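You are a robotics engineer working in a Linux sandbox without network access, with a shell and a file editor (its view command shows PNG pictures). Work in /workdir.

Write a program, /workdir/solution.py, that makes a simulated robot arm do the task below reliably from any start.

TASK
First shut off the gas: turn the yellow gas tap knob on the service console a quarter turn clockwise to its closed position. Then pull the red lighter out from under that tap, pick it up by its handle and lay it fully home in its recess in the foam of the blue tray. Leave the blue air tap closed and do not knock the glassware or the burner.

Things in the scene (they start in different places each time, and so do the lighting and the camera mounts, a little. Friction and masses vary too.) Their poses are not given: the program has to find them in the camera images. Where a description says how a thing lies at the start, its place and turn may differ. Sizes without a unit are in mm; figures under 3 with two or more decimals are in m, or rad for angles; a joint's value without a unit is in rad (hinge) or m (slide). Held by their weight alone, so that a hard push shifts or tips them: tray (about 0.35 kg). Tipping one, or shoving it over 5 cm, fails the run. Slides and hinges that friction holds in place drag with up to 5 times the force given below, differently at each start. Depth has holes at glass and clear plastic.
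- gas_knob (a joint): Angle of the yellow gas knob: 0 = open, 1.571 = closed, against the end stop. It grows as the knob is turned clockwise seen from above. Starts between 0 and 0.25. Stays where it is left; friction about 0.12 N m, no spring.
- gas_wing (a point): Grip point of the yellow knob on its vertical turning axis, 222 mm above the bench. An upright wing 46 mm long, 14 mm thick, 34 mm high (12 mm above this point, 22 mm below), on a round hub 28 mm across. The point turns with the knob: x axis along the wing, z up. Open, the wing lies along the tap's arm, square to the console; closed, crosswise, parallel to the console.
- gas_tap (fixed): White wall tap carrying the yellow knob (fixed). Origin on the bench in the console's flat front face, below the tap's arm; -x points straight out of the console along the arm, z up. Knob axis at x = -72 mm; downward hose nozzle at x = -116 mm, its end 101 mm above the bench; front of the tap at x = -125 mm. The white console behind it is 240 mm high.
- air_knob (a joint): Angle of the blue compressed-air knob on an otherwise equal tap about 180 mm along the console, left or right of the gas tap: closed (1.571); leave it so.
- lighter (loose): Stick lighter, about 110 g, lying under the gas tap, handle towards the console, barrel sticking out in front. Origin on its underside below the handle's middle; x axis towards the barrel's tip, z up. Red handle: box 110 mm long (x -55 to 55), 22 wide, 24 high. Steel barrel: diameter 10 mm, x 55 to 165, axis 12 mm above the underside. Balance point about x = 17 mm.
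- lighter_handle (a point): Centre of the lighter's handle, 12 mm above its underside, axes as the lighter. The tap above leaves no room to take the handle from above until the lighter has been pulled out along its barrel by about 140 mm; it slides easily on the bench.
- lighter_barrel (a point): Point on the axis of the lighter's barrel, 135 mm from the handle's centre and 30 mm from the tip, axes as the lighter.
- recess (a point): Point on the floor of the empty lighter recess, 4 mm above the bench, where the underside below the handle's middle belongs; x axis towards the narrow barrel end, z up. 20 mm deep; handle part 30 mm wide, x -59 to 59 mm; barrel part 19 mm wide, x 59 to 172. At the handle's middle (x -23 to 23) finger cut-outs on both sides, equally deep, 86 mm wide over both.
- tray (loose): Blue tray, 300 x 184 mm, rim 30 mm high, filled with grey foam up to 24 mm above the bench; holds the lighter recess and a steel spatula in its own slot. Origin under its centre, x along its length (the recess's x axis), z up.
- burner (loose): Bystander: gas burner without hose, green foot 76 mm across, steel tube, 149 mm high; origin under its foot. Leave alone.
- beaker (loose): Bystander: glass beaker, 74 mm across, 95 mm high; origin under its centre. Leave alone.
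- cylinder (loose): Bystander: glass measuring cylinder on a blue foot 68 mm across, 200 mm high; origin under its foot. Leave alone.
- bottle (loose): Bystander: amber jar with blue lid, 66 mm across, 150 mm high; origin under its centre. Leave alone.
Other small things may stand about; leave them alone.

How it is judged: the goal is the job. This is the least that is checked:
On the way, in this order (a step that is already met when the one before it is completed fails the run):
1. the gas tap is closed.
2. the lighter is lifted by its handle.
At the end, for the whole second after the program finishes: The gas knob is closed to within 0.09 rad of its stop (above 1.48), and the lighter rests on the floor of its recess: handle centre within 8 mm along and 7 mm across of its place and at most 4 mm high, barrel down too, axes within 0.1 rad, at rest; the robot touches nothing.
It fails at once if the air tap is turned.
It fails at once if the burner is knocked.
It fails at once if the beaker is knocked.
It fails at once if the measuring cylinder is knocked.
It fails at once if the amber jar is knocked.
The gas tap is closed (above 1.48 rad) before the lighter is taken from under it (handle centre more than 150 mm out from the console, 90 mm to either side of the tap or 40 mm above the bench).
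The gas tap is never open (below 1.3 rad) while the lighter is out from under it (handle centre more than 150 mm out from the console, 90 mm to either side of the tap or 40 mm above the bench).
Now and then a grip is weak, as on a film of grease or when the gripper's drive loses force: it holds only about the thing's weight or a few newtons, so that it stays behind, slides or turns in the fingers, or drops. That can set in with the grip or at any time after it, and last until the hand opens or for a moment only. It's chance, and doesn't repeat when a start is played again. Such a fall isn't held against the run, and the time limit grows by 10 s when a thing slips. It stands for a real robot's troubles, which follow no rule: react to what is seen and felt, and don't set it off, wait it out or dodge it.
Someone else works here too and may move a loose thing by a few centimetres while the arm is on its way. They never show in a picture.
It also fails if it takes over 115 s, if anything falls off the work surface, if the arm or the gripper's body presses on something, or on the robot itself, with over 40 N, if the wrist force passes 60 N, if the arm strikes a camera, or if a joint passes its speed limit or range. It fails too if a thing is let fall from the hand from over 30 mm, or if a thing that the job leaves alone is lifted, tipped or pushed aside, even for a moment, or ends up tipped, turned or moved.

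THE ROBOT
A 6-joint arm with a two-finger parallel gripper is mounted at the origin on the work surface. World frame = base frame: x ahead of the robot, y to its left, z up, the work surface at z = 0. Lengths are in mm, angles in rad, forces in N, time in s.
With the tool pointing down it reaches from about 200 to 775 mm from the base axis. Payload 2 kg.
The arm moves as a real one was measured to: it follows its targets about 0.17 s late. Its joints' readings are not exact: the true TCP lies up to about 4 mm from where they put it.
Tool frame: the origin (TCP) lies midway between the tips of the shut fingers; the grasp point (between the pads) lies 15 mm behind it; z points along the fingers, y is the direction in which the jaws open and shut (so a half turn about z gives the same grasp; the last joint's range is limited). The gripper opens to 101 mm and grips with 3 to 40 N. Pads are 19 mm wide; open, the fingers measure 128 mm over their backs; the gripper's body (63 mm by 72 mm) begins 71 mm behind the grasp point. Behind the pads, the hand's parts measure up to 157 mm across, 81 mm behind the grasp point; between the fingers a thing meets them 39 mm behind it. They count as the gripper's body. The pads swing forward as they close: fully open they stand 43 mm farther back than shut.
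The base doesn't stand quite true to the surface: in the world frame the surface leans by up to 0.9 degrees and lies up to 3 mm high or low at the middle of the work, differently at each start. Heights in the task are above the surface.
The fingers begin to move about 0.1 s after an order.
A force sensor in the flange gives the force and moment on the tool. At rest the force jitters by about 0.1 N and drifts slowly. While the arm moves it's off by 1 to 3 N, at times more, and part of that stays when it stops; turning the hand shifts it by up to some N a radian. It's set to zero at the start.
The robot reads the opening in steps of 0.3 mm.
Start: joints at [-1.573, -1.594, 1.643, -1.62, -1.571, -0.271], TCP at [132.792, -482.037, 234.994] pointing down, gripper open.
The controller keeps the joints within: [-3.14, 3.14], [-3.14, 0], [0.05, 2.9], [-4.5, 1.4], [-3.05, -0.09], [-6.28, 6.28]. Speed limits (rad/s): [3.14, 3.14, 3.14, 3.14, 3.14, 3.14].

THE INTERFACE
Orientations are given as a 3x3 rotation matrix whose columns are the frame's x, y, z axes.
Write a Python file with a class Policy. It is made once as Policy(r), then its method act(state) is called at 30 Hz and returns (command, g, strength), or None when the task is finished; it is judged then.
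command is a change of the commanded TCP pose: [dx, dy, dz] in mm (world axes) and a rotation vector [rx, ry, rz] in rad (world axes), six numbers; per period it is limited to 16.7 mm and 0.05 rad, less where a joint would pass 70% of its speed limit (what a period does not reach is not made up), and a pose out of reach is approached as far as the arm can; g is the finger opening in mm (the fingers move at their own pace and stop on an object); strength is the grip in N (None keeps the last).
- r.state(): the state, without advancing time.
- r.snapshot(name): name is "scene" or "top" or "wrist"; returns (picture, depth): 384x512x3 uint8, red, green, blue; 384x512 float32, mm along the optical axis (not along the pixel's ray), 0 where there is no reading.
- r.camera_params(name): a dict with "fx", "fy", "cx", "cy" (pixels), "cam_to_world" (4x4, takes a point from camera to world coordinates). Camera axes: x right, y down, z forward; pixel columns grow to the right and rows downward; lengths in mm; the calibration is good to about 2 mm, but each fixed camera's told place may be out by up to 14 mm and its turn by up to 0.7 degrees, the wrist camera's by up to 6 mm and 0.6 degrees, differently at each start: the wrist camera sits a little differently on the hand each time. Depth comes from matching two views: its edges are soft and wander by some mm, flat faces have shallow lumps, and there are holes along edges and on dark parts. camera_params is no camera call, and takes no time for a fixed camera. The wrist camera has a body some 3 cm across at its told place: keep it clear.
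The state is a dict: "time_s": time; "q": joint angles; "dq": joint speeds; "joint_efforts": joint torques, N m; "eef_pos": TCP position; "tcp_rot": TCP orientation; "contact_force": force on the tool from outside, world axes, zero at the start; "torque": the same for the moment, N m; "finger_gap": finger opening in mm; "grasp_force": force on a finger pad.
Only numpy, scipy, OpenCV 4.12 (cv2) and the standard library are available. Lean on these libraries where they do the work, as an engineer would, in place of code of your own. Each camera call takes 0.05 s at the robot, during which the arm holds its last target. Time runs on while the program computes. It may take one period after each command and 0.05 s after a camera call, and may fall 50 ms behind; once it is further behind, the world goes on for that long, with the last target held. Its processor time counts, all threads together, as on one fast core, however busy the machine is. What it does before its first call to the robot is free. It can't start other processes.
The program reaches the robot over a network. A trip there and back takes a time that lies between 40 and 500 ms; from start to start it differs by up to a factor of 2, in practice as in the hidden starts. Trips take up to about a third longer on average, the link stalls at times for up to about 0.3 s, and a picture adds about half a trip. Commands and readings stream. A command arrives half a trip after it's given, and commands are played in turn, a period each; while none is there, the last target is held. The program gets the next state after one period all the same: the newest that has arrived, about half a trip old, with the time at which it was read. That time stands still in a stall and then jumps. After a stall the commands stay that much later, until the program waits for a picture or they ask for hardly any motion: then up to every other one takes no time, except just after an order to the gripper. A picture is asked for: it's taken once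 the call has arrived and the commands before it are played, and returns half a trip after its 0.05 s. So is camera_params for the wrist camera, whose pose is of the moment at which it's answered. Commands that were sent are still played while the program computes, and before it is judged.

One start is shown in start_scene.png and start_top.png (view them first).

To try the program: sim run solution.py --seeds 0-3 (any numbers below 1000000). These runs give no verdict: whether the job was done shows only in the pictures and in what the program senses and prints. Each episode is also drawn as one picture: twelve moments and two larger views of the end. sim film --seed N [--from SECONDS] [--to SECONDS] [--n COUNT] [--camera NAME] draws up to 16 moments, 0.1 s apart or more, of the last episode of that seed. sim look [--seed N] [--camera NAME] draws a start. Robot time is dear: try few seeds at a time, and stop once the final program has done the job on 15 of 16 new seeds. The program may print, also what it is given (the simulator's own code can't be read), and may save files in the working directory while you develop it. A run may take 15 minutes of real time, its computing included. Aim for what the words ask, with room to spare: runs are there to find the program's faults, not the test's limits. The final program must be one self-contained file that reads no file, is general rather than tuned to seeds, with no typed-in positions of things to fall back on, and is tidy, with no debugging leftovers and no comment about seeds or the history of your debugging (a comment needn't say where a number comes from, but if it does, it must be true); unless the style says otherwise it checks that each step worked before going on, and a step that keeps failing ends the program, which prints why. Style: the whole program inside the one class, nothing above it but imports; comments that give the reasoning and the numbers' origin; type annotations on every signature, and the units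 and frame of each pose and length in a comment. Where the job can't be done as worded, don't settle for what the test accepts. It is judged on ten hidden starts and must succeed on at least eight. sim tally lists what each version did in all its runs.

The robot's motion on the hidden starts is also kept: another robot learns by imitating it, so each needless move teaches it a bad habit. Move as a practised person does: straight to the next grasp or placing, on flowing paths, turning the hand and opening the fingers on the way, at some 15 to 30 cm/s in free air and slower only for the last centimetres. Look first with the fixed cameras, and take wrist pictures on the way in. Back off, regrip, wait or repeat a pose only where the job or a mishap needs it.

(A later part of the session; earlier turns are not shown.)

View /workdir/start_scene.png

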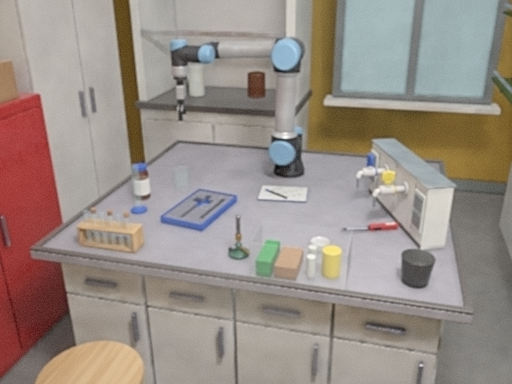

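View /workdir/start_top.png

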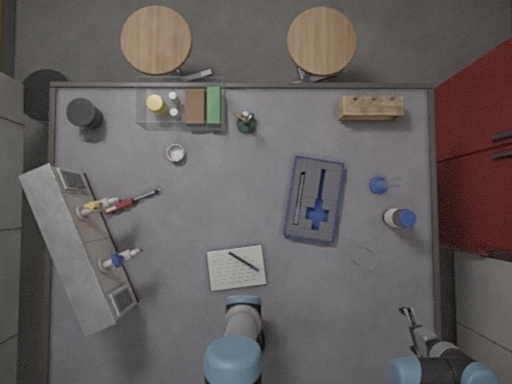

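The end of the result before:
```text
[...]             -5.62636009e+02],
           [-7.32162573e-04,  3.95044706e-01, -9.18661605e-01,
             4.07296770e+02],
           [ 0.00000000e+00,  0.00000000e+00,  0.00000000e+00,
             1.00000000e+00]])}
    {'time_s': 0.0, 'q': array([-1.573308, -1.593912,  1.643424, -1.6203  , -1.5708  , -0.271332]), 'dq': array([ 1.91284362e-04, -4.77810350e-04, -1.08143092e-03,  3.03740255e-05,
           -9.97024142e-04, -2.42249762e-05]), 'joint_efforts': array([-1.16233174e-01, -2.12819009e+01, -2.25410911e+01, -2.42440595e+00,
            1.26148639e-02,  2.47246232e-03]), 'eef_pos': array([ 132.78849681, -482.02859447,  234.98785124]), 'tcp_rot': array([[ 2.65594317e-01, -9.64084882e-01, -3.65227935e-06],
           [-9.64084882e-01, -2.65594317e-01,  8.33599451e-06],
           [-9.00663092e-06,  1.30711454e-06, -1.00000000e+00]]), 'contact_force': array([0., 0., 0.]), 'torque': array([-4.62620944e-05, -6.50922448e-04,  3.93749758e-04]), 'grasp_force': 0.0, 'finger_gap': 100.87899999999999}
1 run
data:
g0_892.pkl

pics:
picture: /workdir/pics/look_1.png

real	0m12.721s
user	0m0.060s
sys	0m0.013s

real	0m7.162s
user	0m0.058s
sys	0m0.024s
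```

```bash
cd /workdir; rm data/*; cat > grab.py <<'E'
import numpy as np, pickle, time, os
class Policy:
    def __init__(s,r):
        s.r=r; d={}
        d['s0']=r.state()
        for n in ('top','scene','wrist'):
            d[n]=r.snapshot(n); d[n+'_p']=r.camera_params(n)
        f=f'/workdir/data/g_{time.time():.3f}.pkl'
        print(f, r.state()['time_s'])
        pickle.dump(d,open(f,'wb'))
    def act(s,st): return None
E
time sim run grab.py --seeds 0-11 > log.txt; grep -E "seed|pkl" log.txt; ls data pics
```

```text
seed 0: ran (2.41 s)
    /workdir/data/g_1799220302.981.pkl 1.025
seed 1: ran (2.68 s)
    /workdir/data/g_1799220307.601.pkl 1.2667
seed 2: ran (2.4 s)
    /workdir/data/g_1799220308.652.pkl 1.0167
seed 3: ran (2.78 s)
    /workdir/data/g_1799220309.059.pkl 1.3667
seed 4: ran (2.59 s)
    /workdir/data/g_1799220317.496.pkl 1.1917
seed 5: ran (2.32 s)
    /workdir/data/g_1799220320.757.pkl 0.9333
seed 6: ran (2.58 s)
    /workdir/data/g_1799220321.812.pkl 1.175
seed 7: ran (2.44 s)
    /workdir/data/g_1799220322.170.pkl 1.0583
seed 8: ran (2.63 s)
    /workdir/data/g_1799220331.744.pkl 1.2333
seed 9: ran (2.21 s)
    /workdir/data/g_1799220334.032.pkl 0.8417
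seed 10: ran (2.52 s)
    /workdir/data/g_1799220335.643.pkl 1.125
seed 11: ran (2.38 s)
    /workdir/data/g_1799220335.212.pkl 1.0
data:
g_1799220302.981.pkl
g_1799220307.601.pkl
g_1799220308.652.pkl
g_1799220309.059.pkl
g_1799220317.496.pkl
g_1799220320.757.pkl
g_1799220321.812.pkl
g_1799220322.170.pkl
g_1799220331.744.pkl
g_1799220334.032.pkl
g_1799220335.212.pkl
g_1799220335.643.pkl

pics:
look_1.png

real	0m41.134s
user	0m0.045s
sys	0m0.026s
```

```bash
cd /workdir; grep -E "seed|pkl" log.txt | paste - - | awk '{gsub(":","",$2); print "mv",$6,"data/s"$2".pkl"}' | sh; ls data; cat > m.py <<'E'
import pickle,cv2,numpy as np
D=[pickle.load(open(f'data/s{i}.pkl','rb')) for i in range(12)]
for n in ('top','scene'):
    im=np.vstack([np.hstack([D[r*3+c][n][0] for c in range(3)]) for r in range(4)])
    cv2.imwrite(f'pics/m_{n}.png',im[...,::-1])
d=D[0]
rows=[]
for n in ('top','scene','wrist'):
    im,z=d[n];p=d[n+'_p'];T=p['cam_to_world']
    v,u=np.mgrid[:384,:512]
    P=np.stack([(u-p['cx'])/p['fx']*z,(v-p['cy'])/p['fy']*z,z],-1)@T[:3,:3].T+T[:3,3]
    h=cv2.applyColorMap(np.clip((P[...,2]+20)*2,0,255).astype(np.uint8),cv2.COLORMAP_TURBO);h[z==0]=0
    rows.append(cv2.resize(np.hstack([im[...,::-1],h]),None,fx=1.5,fy=1.5,interpolation=cv2.INTER_NEAREST))
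cv2.imwrite('pics/d.png',np.vstack(rows))
for d in D:
    s=d['s0'];T=np.eye(4);T[:3,:3]=s['tcp_rot'];T[:3,3]=s['eef_pos']
    print(np.round(np.linalg.inv(T)@d['wrist_p']['cam_to_world'],3)[:3].ravel(), d['top_p']['cam_to_world'][:3,3].round(),d['scene_p']['cam_to_world'][:3,3].round(), d['wrist_p']['fx'])
E
python3 m.py
```

View /workdir/pics/m_top.png

View /workdir/pics/m_scene.png

View /workdir/pics/d.png

```text
s0.pkl
s1.pkl
s10.pkl
s11.pkl
s2.pkl
s3.pkl
s4.pkl
s5.pkl
s6.pkl
s7.pkl
s8.pkl
s9.pkl
[-1.0000e-03 -9.1900e-01 -3.9500e-01  8.8506e+01  1.0000e+00 -1.0000e-03
 -1.0000e-03 -1.7778e+01  1.0000e-03 -3.9500e-01  9.1900e-01 -1.7231e+02] [ 501.  -48. 1305.] [2285.  433.  899.] 299.54878462002694
[-1.00000e-03 -9.19000e-01 -3.95000e-01  8.84940e+01  1.00000e+00
 -1.00000e-03 -1.00000e-03 -1.77850e+01  1.00000e-03 -3.95000e-01
  9.19000e-01 -1.72302e+02] [ 506.  -12. 1279.] [2284.  465.  864.] 299.54878462002694
[-1.00000e-03 -9.19000e-01 -3.95000e-01  8.85000e+01  1.00000e+00
 -1.00000e-03 -1.00000e-03 -1.77760e+01  1.00000e-03 -3.95000e-01
  9.19000e-01 -1.72308e+02] [ 492.  -59. 1288.] [2253.  464.  888.] 299.54878462002694
[-1.00000e-03 -9.19000e-01 -3.95000e-01  8.85000e+01  1.00000e+00
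 -1.00000e-03 -1.00000e-03 -1.77750e+01  1.00000e-03 -3.95000e-01
  9.19000e-01 -1.72298e+02] [ 503.  -54. 1317.] [2261.  471.  906.] 299.54878462002694
[-1.00000e-03 -9.19000e-01 -3.95000e-01  8.84980e+01  1.00000e+00
 -1.00000e-03 -1.00000e-03 -1.77840e+01  1.00000e-03 -3.95000e-01
  9.19000e-01 -1.72312e+02] [ 520.  -40. 1302.] [2305.  466.  868.] 299.54878462002694
[-1.00000e-03 -9.19000e-01 -3.95000e-01  8.85000e+01  1.00000e+00
 -1.00000e-03 -1.00000e-03 -1.77710e+01  1.00000e-03 -3.95000e-01
  9.19000e-01 -1.72286e+02] [ 499.  -53. 1308.] [2301.  456.  891.] 299.54878462002694
[-1.00000e-03 -9.19000e-01 -3.95000e-01  8.85030e+01  1.00000e+00
 -1.00000e-03 -1.00000e-03 -1.77980e+01  1.00000e-03 -3.95000e-01
  9.19000e-01 -1.72291e+02] [ 500.  -33. 1284.] [2299.  473.  882.] 299.54878462002694
[-1.00000e-03 -9.19000e-01 -3.95000e-01  8.84930e+01  1.00000e+00
 -1.00000e-03 -1.00000e-03 -1.77970e+01  1.00000e-03 -3.95000e-01
  9.19000e-01 -1.72293e+02] [ 464.  -54. 1289.] [2252.  443.  882.] 299.54878462002694
[-1.00000e-03 -9.19000e-01 -3.95000e-01  8.84990e+01  1.00000e+00
 -1.00000e-03 -1.00000e-03 -1.77860e+01  1.00000e-03 -3.95000e-01
  9.19000e-01 -1.72279e+02] [ 501.  -24. 1320.] [2294.  486.  871.] 299.54878462002694
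[-1.00000e-03 -9.19000e-01 -3.95000e-01  8.85030e+01  1.00000e+00
 -1.00000e-03 -1.00000e-03 -1.77730e+01  1.00000e-03 -3.95000e-01
  9.19000e-01 -1.72317e+02] [ 527.  -30. 1299.] [2260.  470.  872.] 299.54878462002694
[-1.00000e-03 -9.19000e-01 -3.95000e-01  8.84920e+01  1.00000e+00
 -1.00000e-03 -1.00000e-03 -1.77780e+01  1.00000e-03 -3.95000e-01
  9.19000e-01 -1.72317e+02] [ 505.  -55. 1303.] [2305.  457.  855.] 299.54878462002694
[-1.00000e-03 -9.19000e-01 -3.95000e-01  8.84890e+01  1.00000e+00
 -1.00000e-03 -1.00000e-03 -1.77830e+01  1.00000e-03 -3.95000e-01
  9.19000e-01 -1.72269e+02] [ 494.  -29. 1313.] [2260.  462.  899.] 299.54878462002694
```

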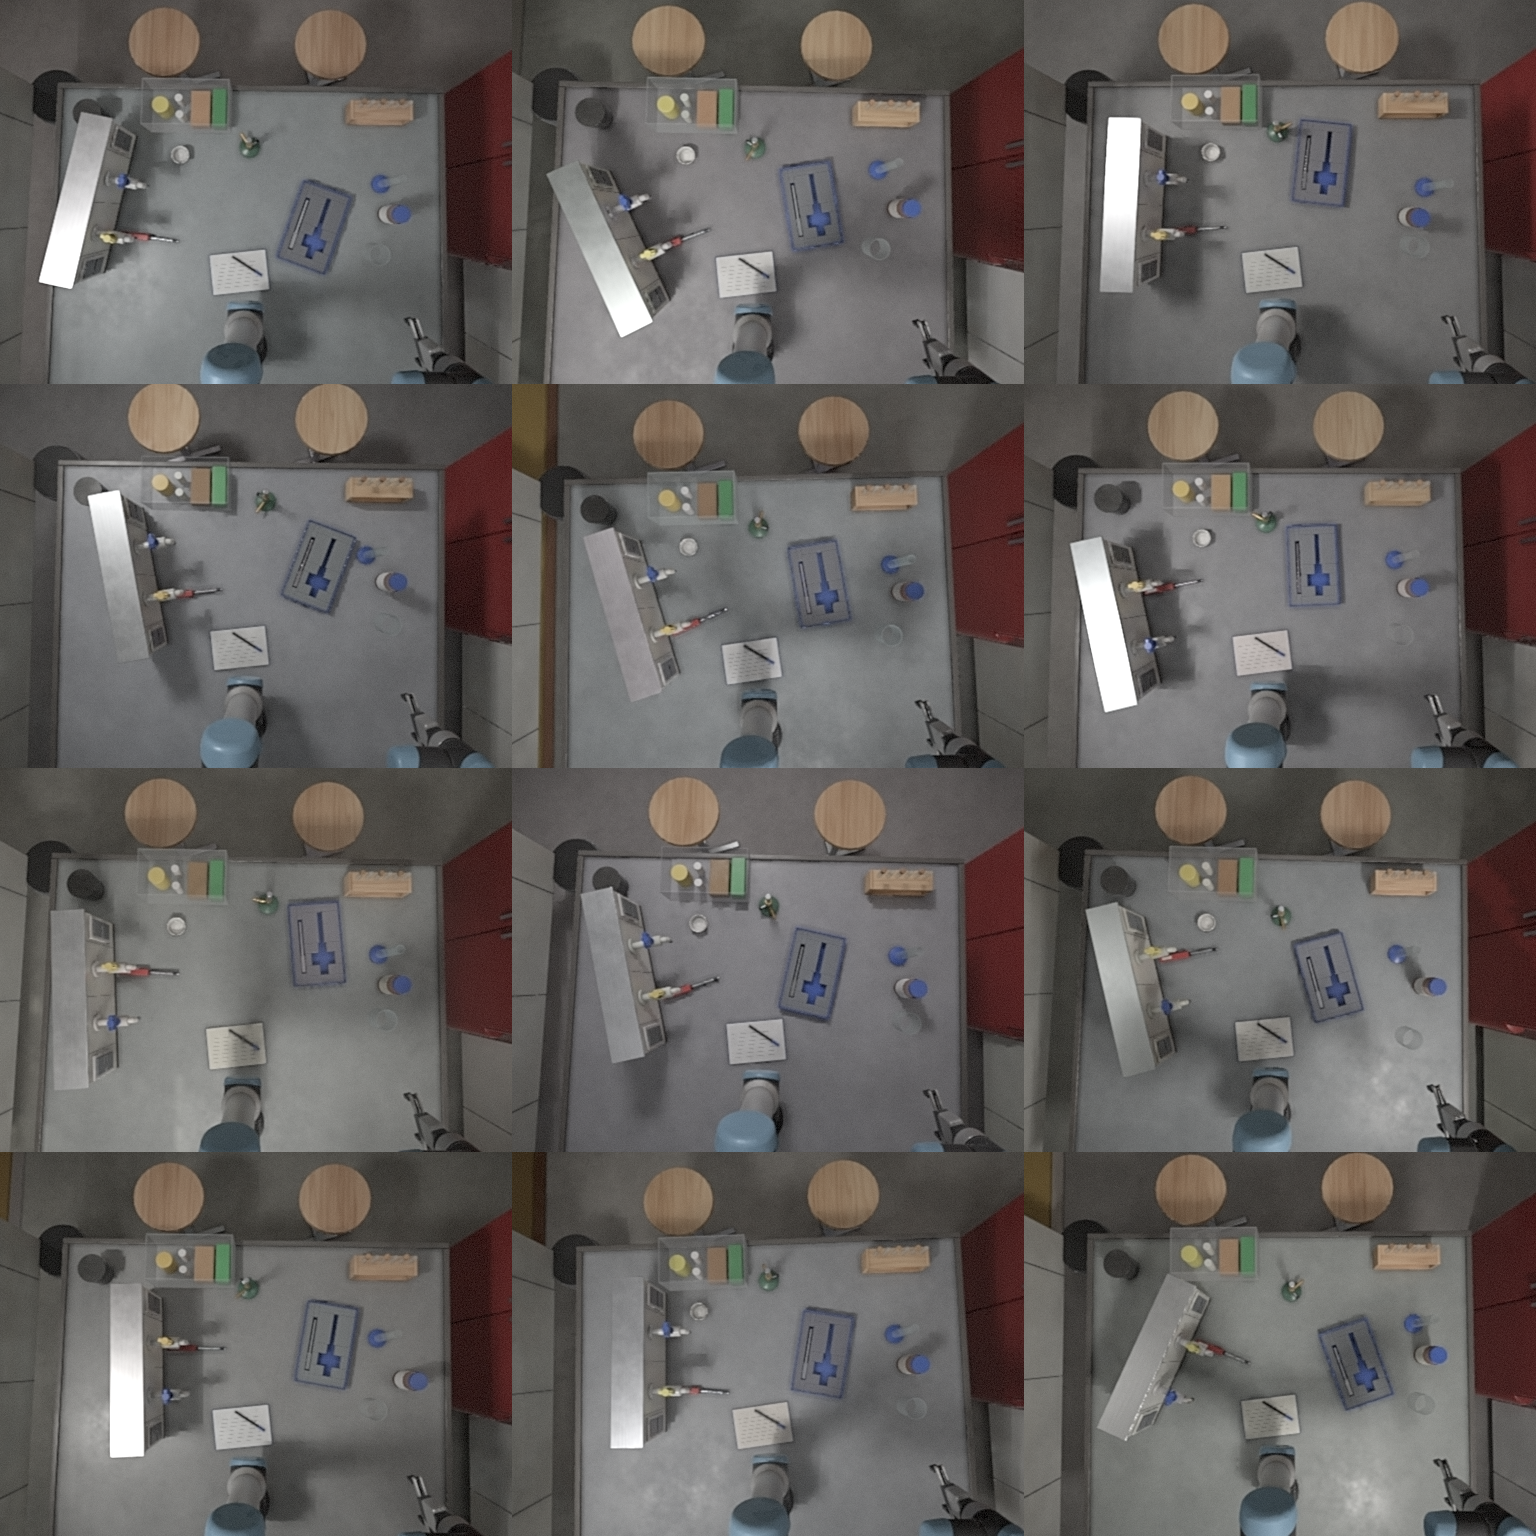

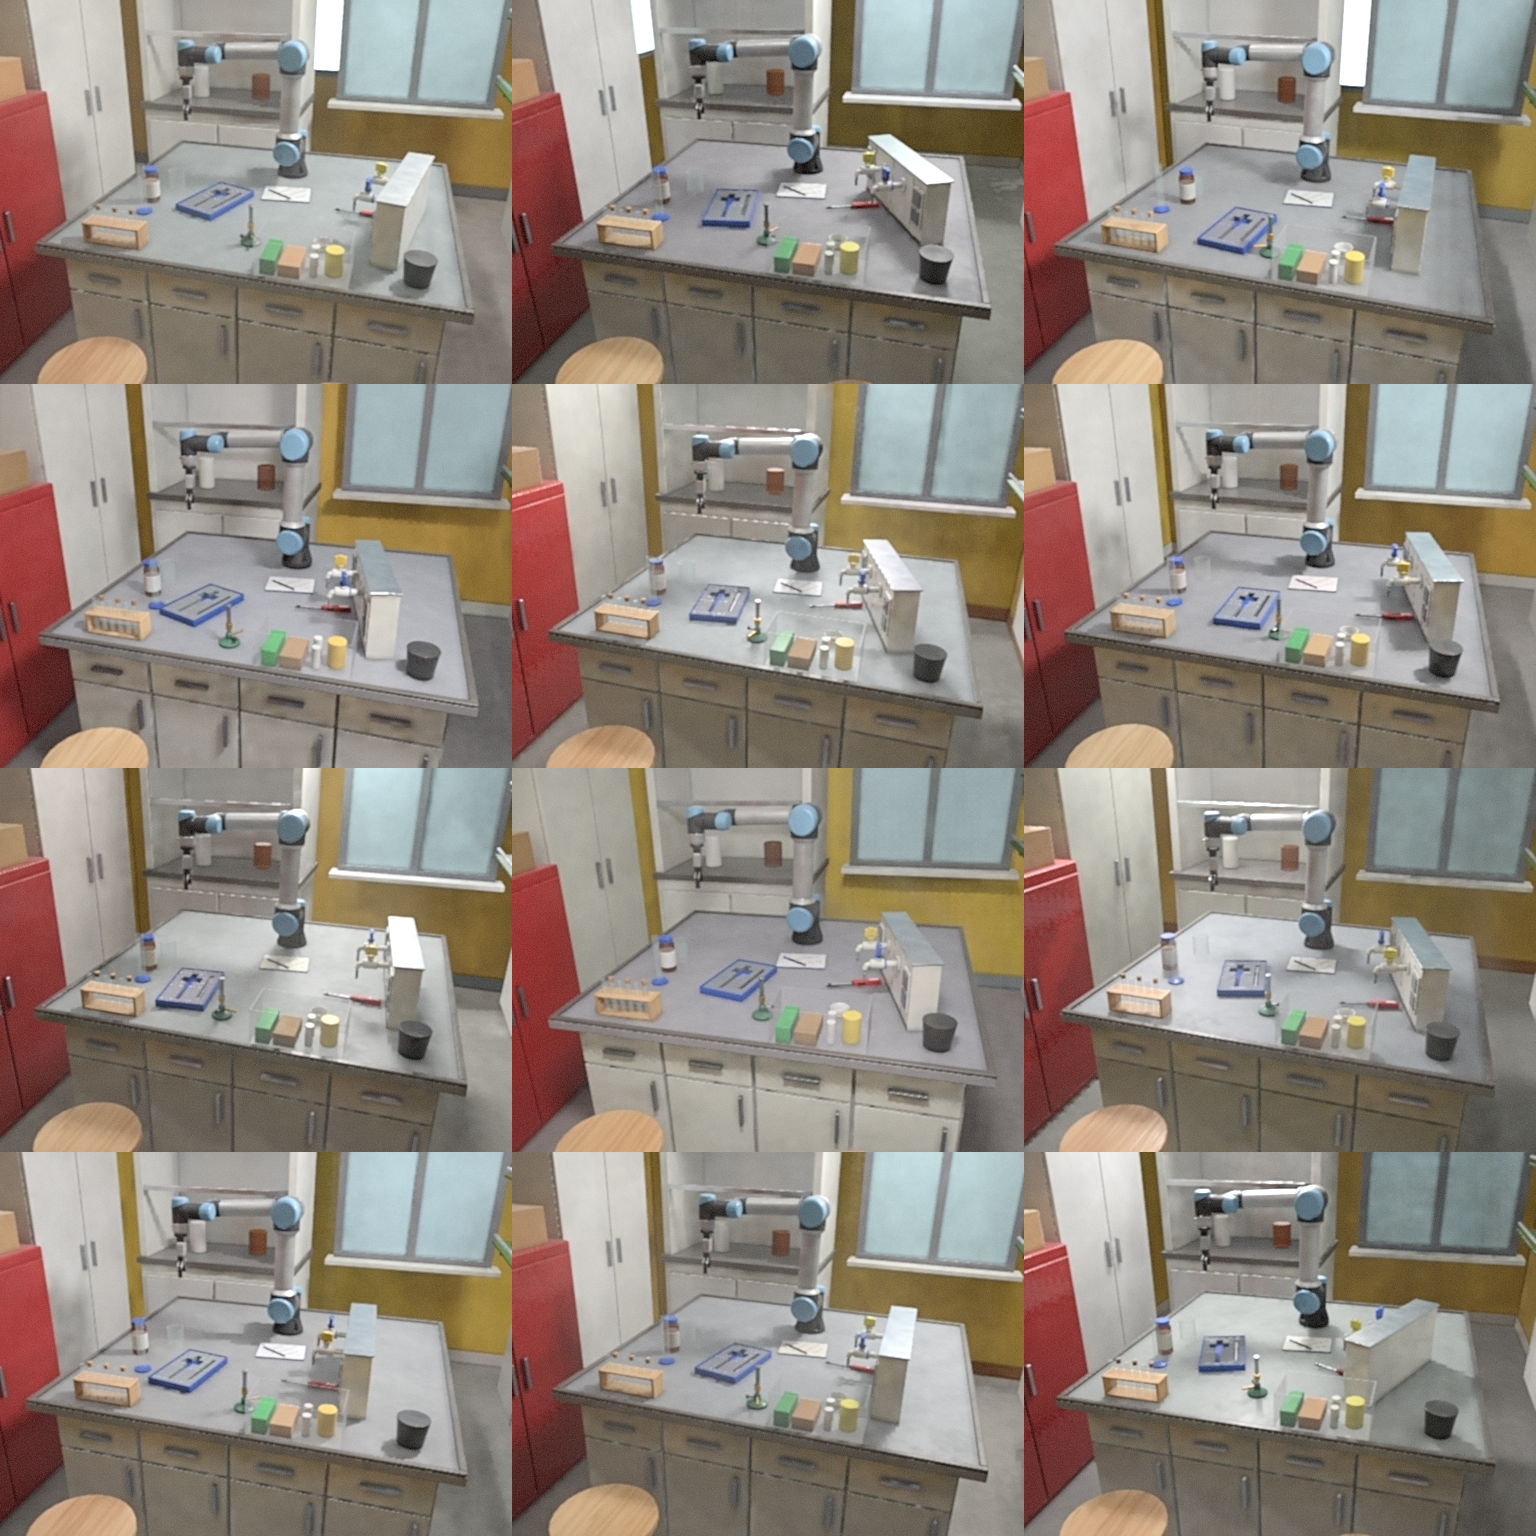

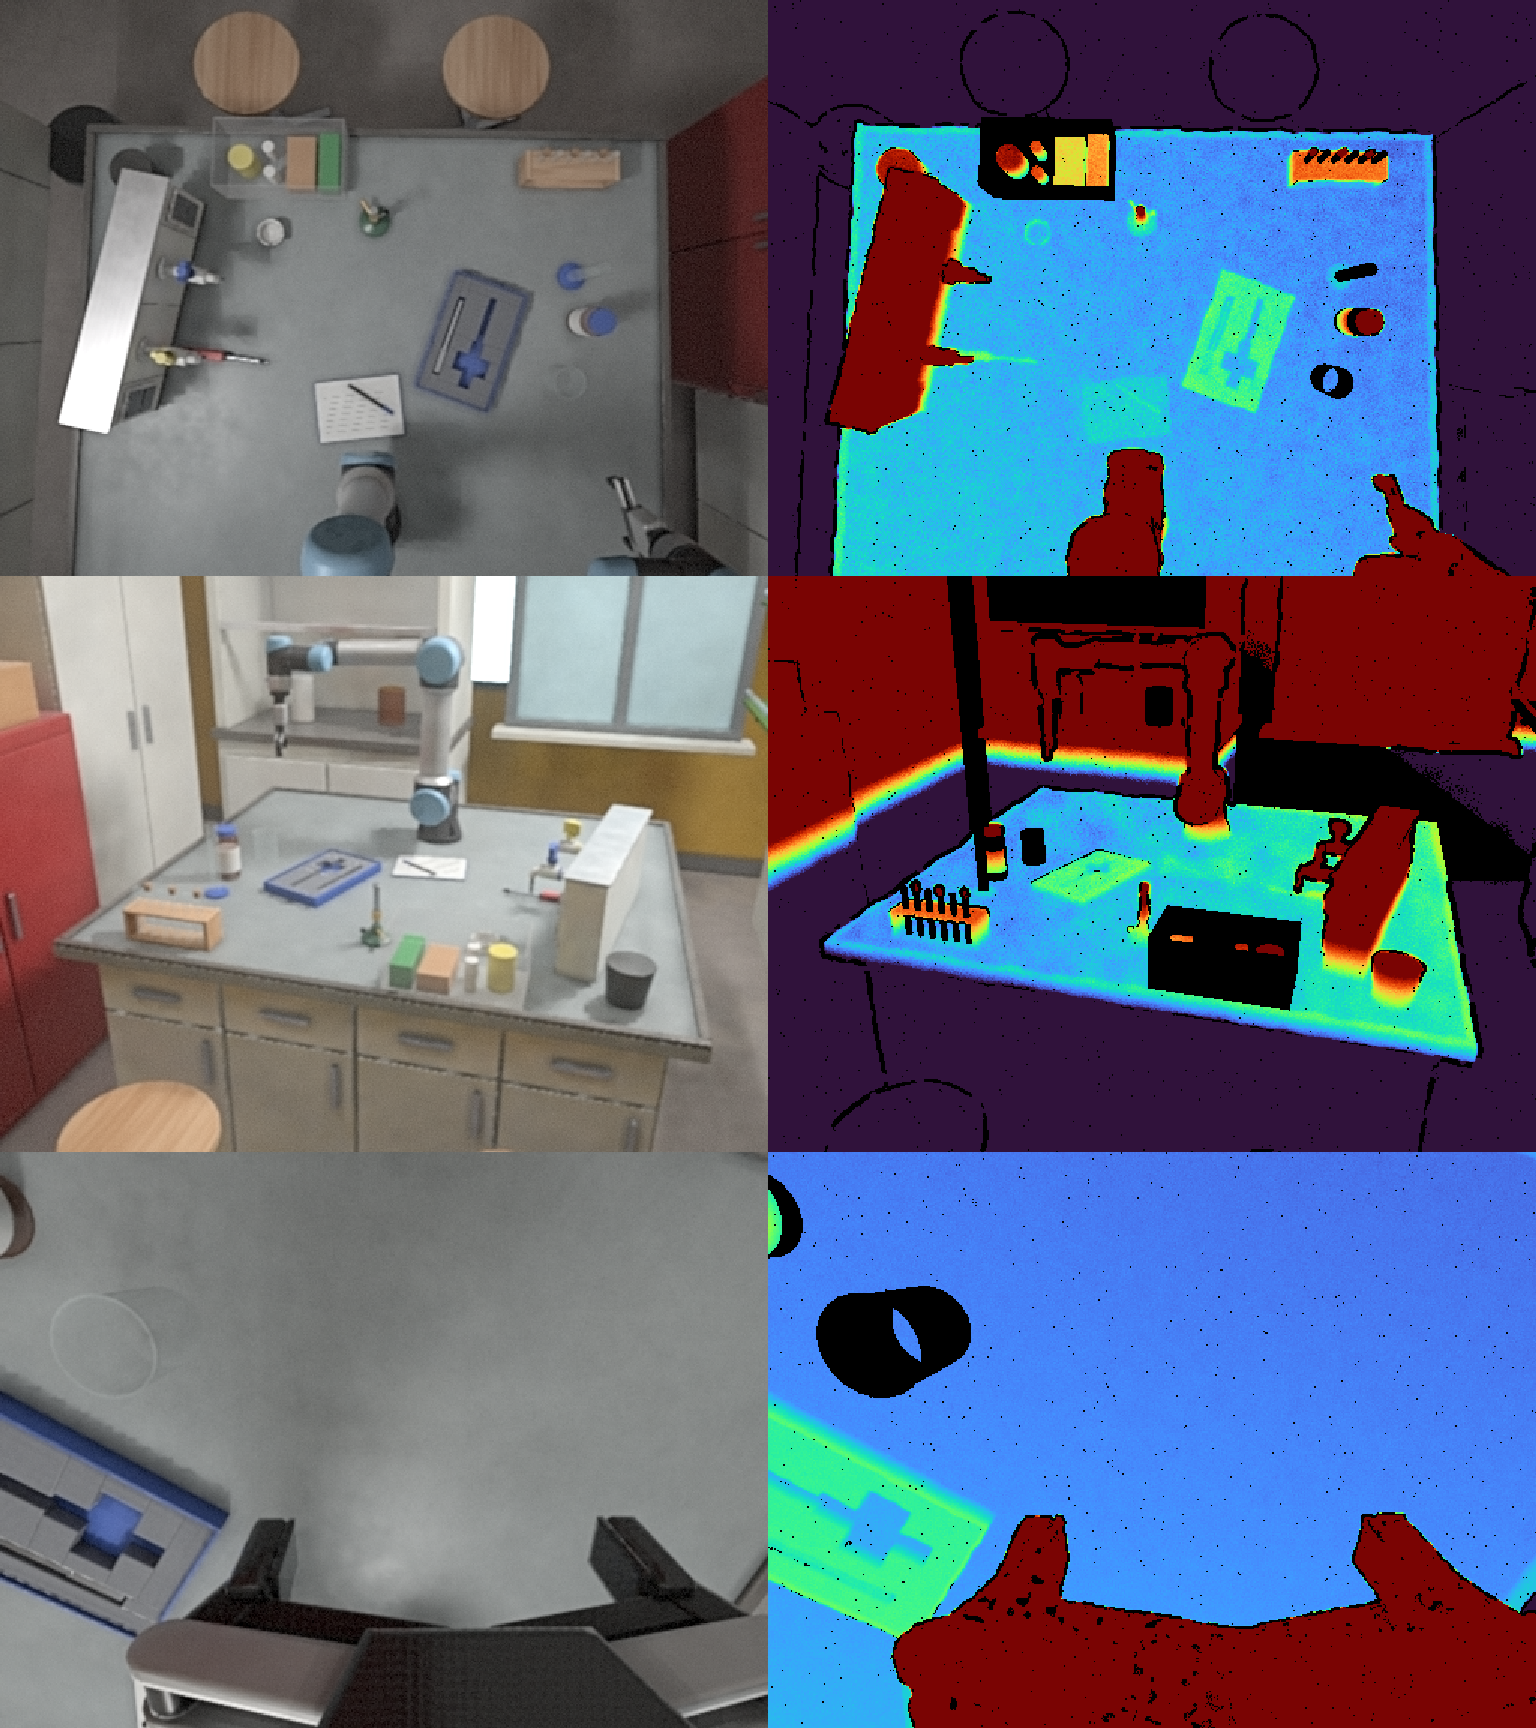

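```bash
cd /workdir; cat > m2.py <<'E'
import pickle,cv2,numpy as np
import matplotlib
E
python3 m2.py; cat > m2.py <<'E'
import pickle,cv2,numpy as np
D=[pickle.load(open(f'data/s{i}.pkl','rb')) for i in range(12)]
rows=[]
for d in D[:6]:
    s=d['s0'];T=np.eye(4);T[:3,:3]=s['tcp_rot'];T[:3,3]=s['eef_pos']
    p=d['wrist_p'];X=np.linalg.inv(T)@p['cam_to_world']
    im,z=d['wrist']
    v,u=np.mgrid[:384,:512]
    P=np.stack([(u-p['cx'])/p['fx']*z,(v-p['cy'])/p['fy']*z,z],-1)@X[:3,:3].T+X[:3,3]
    h=cv2.applyColorMap(np.clip((P[...,0]+10)*6,0,255).astype(np.uint8),cv2.COLORMAP_TURBO);h[z==0]=0
    im=(255*(im/255.)**0.6).astype(np.uint8)
    rows.append(cv2.resize(np.hstack([a[220:300,b:b+110] for a in(im[...,::-1],h) for b in (120,370)]),None,fx=3.5,fy=3.5,interpolation=cv2.INTER_NEAREST))
    print(p['cx'],p['cy'])
print(X)
cv2.imwrite('pics/d.png',np.vstack(rows))
E
python3 m2.py
```

View /workdir/pics/d.png

```text
255.88387425022464 190.97489840642922
255.88387425022464 190.97489840642922
255.88387425022464 190.97489840642922
255.88387425022464 190.97489840642922
255.88387425022464 190.97489840642922
255.88387425022464 190.97489840642922
[[-1.28429378e-03 -9.18645469e-01 -3.95080818e-01  8.85001463e+01]
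 [ 9.99998905e-01 -8.89379009e-04 -1.18271593e-03 -1.77707415e+01]
 [ 7.35120043e-04 -3.95081904e-01  9.18645606e-01 -1.72285694e+02]
 [ 0.00000000e+00  0.00000000e+00  0.00000000e+00  1.00000000e+00]]
Traceback (most recent call last):
  File "/workdir/m2.py", line 2, in <module>
    import matplotlib
ModuleNotFoundError: No module named 'matplotlib'
```

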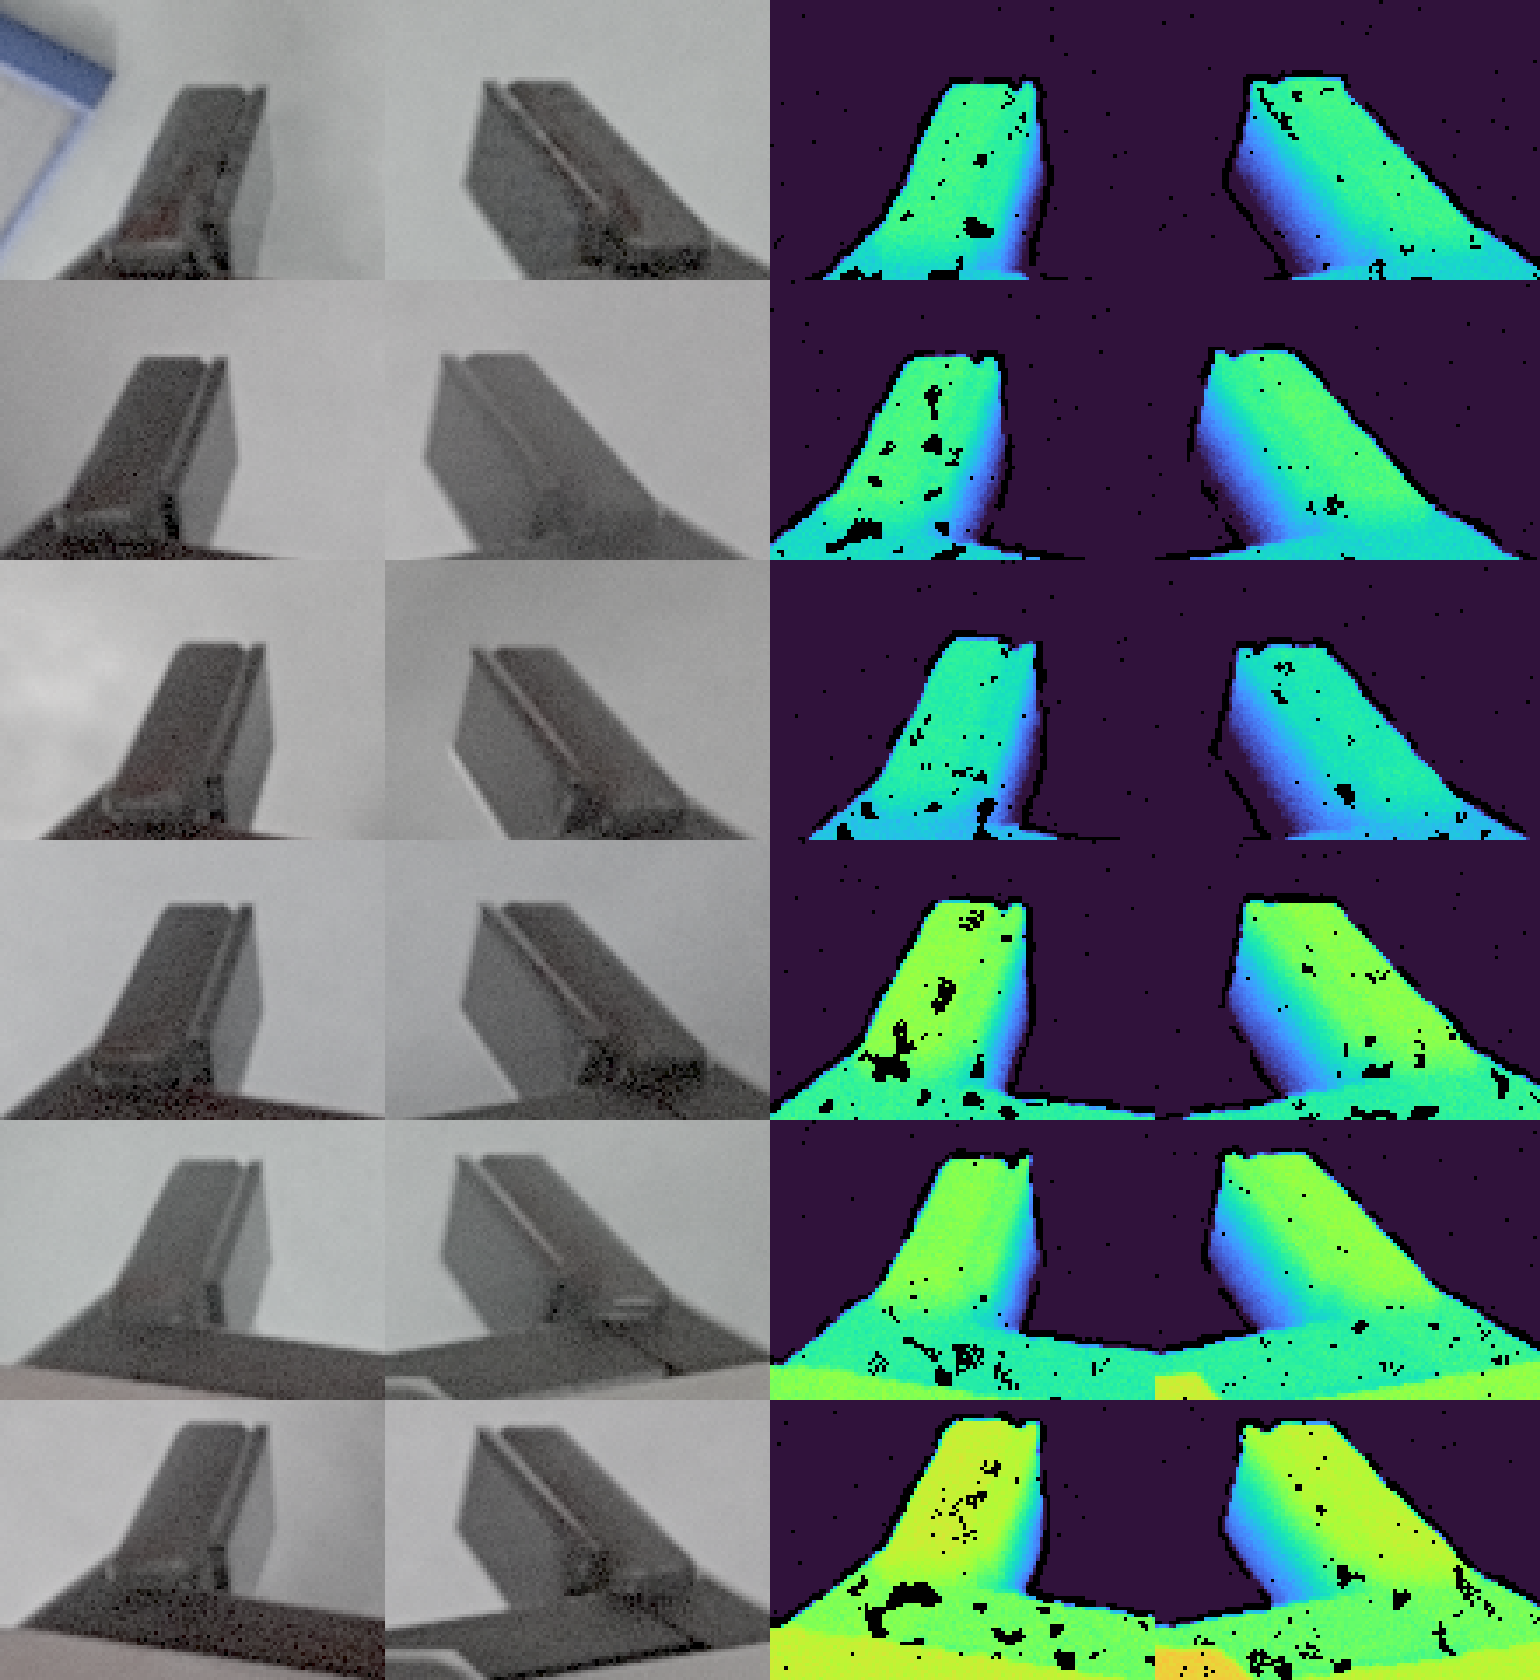

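```bash
cd /workdir; cat > m3.py <<'E'
import pickle,cv2,numpy as np
np.set_printoptions(precision=2,suppress=True,linewidth=200)
D=[pickle.load(open(f'data/s{i}.pkl','rb')) for i in range(12)]
R=[]
for d in D:
    s=d['s0'];T=np.eye(4);T[:3,:3]=s['tcp_rot'];T[:3,3]=s['eef_pos']
    p=d['wrist_p'];X=np.linalg.inv(T)@p['cam_to_world']
    im,z=d['wrist']
    v,u=np.mgrid[:384,:512]
    P=np.stack([(u-p['cx'])/p['fx']*z,(v-p['cy'])/p['fy']*z,z],-1)@X[:3,:3].T+X[:3,3]
    r=[]
    for sg in(-1,1):
        Q=P[(z>0)&(P[...,2]>-80)&(P[...,2]<-20)&(abs(P[...,0])<25)&(abs(sg*P[...,1]-57)<20)]
        tip=np.percentile(Q[:,2],99)
        Q=Q[Q[:,2]>tip-20]
        x=np.percentile(Q[:,0],70); F=Q[abs(Q[:,0]-x)<1.5]
        x=np.median(F[:,0])
        ys=np.percentile(F[:,1],[3,97])
        I=Q[(Q[:,0]<x-4)&(Q[:,0]>x-14)]
        r+=[x,ys.mean(),ys[1]-ys[0],np.median(I[:,1]),np.percentile(F[:,2],97)]
    r=np.array(r);R.append(r);print(r, (r[:5]+r[5:])/2, r[5:]-r[:5])
print(np.mean(R,0))
E
python3 m3.py
cat > m4.py <<'E'
import pickle,cv2,numpy as np
np.set_printoptions(precision=2,suppress=True,linewidth=200)
D=[pickle.load(open(f'data/s{i}.pkl','rb')) for i in range(12)]
out=[]
for d in D:
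    p=d['top_p'];X=p['cam_to_world'];im,z=d['top']
    v,u=np.mgrid[:384,:512]
    P=np.stack([(u-p['cx'])/p['fx']*z,(v-p['cy'])/p['fy']*z,z],-1)@X[:3,:3].T+X[:3,3]
    m=(z>0)&(abs(P[...,2])<40)&(P[...,0]>100)&(P[...,0]<850)&(abs(P[...,1])<600)
    Q=P[m];A=np.c_[Q[:,:2],np.ones(len(Q))];k=np.ones(len(Q),bool)
    for t in(15,8,5,4):
        c=np.linalg.lstsq(A[k],Q[k,2],rcond=None)[0];k=abs(A@c-Q[:,2])<t
    H=P[...,2]-P[...,0]*c[0]-P[...,1]*c[1]-c[2]
    hsv=cv2.cvtColor(im,cv2.COLOR_RGB2HSV)
    y=(hsv[...,0]>18)&(hsv[...,0]<36)&(hsv[...,1]>80)&(H>190)&(H<250)&(z>0)
    K=np.median(P[y],0)
    n,l,st,_=cv2.connectedComponentsWithStats(cv2.morphologyEx(((abs(H-243)<10)&(z>0)).astype(np.uint8),cv2.MORPH_OPEN,np.ones((3,3))))
    i=1+np.argmax(st[1:,4]);rc=cv2.minAreaRect(P[l==i][:,:2].astype(np.float32))
    print(c*[57,57,1],np.std((A@c-Q[:,2])[k]).round(2),y.sum(),K,np.median(hsv[y],0),np.median(H[l==i]).round(1),np.round(rc[0]),np.round(rc[1]),round(rc[2],1))
    uu,vv=int(np.median(u[y])),int(np.median(v[y]))
    a=im[vv-40:vv+40,uu-20:uu+100,::-1];h=cv2.applyColorMap(np.clip((H+10)*6,0,255).astype(np.uint8),cv2.COLORMAP_TURBO);h[z==0]=0
    out.append(cv2.resize(np.hstack([a,h[vv-40:vv+40,uu-20:uu+100]]),None,fx=3.3,fy=3.3,interpolation=cv2.INTER_NEAREST))
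cv2.imwrite('pics/d.png',np.vstack([np.hstack(out[i:i+2]) for i in range(0,12,2)]))
E
python3 m4.py
```

View /workdir/pics/d.png

```text
[  6.4  -53.66  11.2  -47.9  -46.7    6.39  58.19  10.83  53.03 -46.81] [  6.39   2.27  11.02   2.56 -46.75] [ -0.01 111.86  -0.37 100.93  -0.11]
[  6.73 -59.58  11.26 -53.83 -45.5    6.75  52.51  11.11  47.25 -44.8 ] [  6.74  -3.54  11.18  -3.29 -45.15] [  0.02 112.09  -0.15 101.09   0.7 ]
[  5.2  -55.    11.25 -49.06 -44.65   4.33  57.18  11.41  51.8  -45.31] [  4.76   1.09  11.33   1.37 -44.98] [ -0.87 112.17   0.15 100.86  -0.66]
[  9.82 -55.35  11.36 -49.84 -47.41   9.56  56.48  10.85  51.39 -47.14] [  9.69   0.56  11.1    0.78 -47.28] [ -0.26 111.84  -0.51 101.23   0.27]
[  9.4  -55.66  10.83 -50.   -39.59   9.79  56.46  10.85  51.32 -39.36] [  9.6    0.4   10.84   0.66 -39.47] [  0.39 112.12   0.02 101.32   0.22]
[ 13.23 -54.14  11.31 -48.51 -41.35  12.58  58.11  11.47  52.57 -41.77] [ 12.9    1.99  11.39   2.03 -41.56] [ -0.65 112.24   0.15 101.08  -0.42]
[  9.43 -54.11  11.   -48.22 -47.96   9.33  58.15  11.12  53.09 -48.49] [  9.38   2.02  11.06   2.43 -48.22] [ -0.1  112.25   0.12 101.32  -0.53]
[  8.73 -57.3   11.16 -51.56 -45.85   9.33  54.86  11.62  49.42 -46.07] [  9.03  -1.22  11.39  -1.07 -45.96] [  0.6  112.15   0.46 100.98  -0.22]
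[  7.97 -57.94  11.33 -52.16 -45.96   7.38  54.4   10.89  49.19 -46.45] [  7.68  -1.77  11.11  -1.49 -46.2 ] [ -0.59 112.35  -0.44 101.35  -0.49]
[  9.06 -53.27  11.01 -47.3  -45.96   8.75  58.74  10.73  53.86 -46.09] [  8.91   2.74  10.87   3.28 -46.02] [ -0.31 112.01  -0.27 101.15  -0.13]
[  5.25 -59.11  11.14 -53.69 -43.22   5.29  52.66  11.05  47.33 -41.93] [  5.27  -3.22  11.09  -3.18 -42.58] [  0.04 111.77  -0.09 101.02   1.28]
[  4.15 -54.01  11.78 -48.09 -43.15   4.02  57.84  10.82  52.99 -43.18] [  4.08   1.92  11.3    2.45 -43.17] [ -0.13 111.85  -0.96 101.08  -0.03]
[  7.95 -55.76  11.22 -50.01 -44.77   7.79  56.3   11.06  51.1  -44.78]
[-0.32  0.49 10.56] 2.03 34 [417.31 419.13 219.6 ] [ 24.  102.   93.5] 239.9 [532. 519.] [102. 525.] 77.9
[-0.87  0.52 -3.75] 2.04 10 [369.05 328.56 202.22] [ 26.  90. 125.] 240.4 [380. 472.] [527. 102.] 26.7
[0.24 0.79 6.9 ] 2.01 53 [417.25 356.51 240.51] [ 22.  87. 171.] 239.7 [512. 478.] [103. 523.] 88.3
[ 0.6  -0.25  4.36] 2.04 39 [468.56 247.29 242.04] [ 21.  90. 166.] 238.6 [526. 384.] [523.  98.] 11.4
[-0.75  0.01 -4.14] 2.06 46 [411.09 277.95 221.16] [ 22.   88.  188.5] 240.0 [466. 420.] [527. 100.] 15.9
[-0.09  0.71 -7.62] 2.05 14 [525.48 401.74 220.38] [ 21.   83.5 159. ] 239.8 [406. 506.] [524. 100.] 12.6
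[-0.47 -0.26  8.51] 2.01 48 [536.29 397.71 234.99] [ 23.  90. 178.] 239.7 [439. 512.] [523. 102.] 4.5
[ 0.85  0.65 -8.97] 2.03 37 [435.   317.87 233.44] [ 23.  88. 169.] 239.7 [494. 459.] [525. 102.] 14.3
[-0.36 -0.19  7.44] 2.05 47 [572.51 366.35 234.71] [ 25.  88. 169.] 239.5 [456. 460.] [527. 103.] 15.2
[-0.54 -0.43  3.82] 2.04 42 [582.24 265.36 228.35] [ 21.   89.  175.5] 239.9 [497. 384.] [526. 100.] 2.3
[-0.95  0.9  10.31] 2.05 7 [423.09 313.2  217.67] [27. 92. 79.] 239.3 [517. 431.] [101. 522.] 89.3
[-0.11 -0.3  -2.09] 2.04 38 [510.96 259.15 227.39] [ 27.   88.  137.5] 239.1 [483. 405.] [101. 527.] 65.6
```

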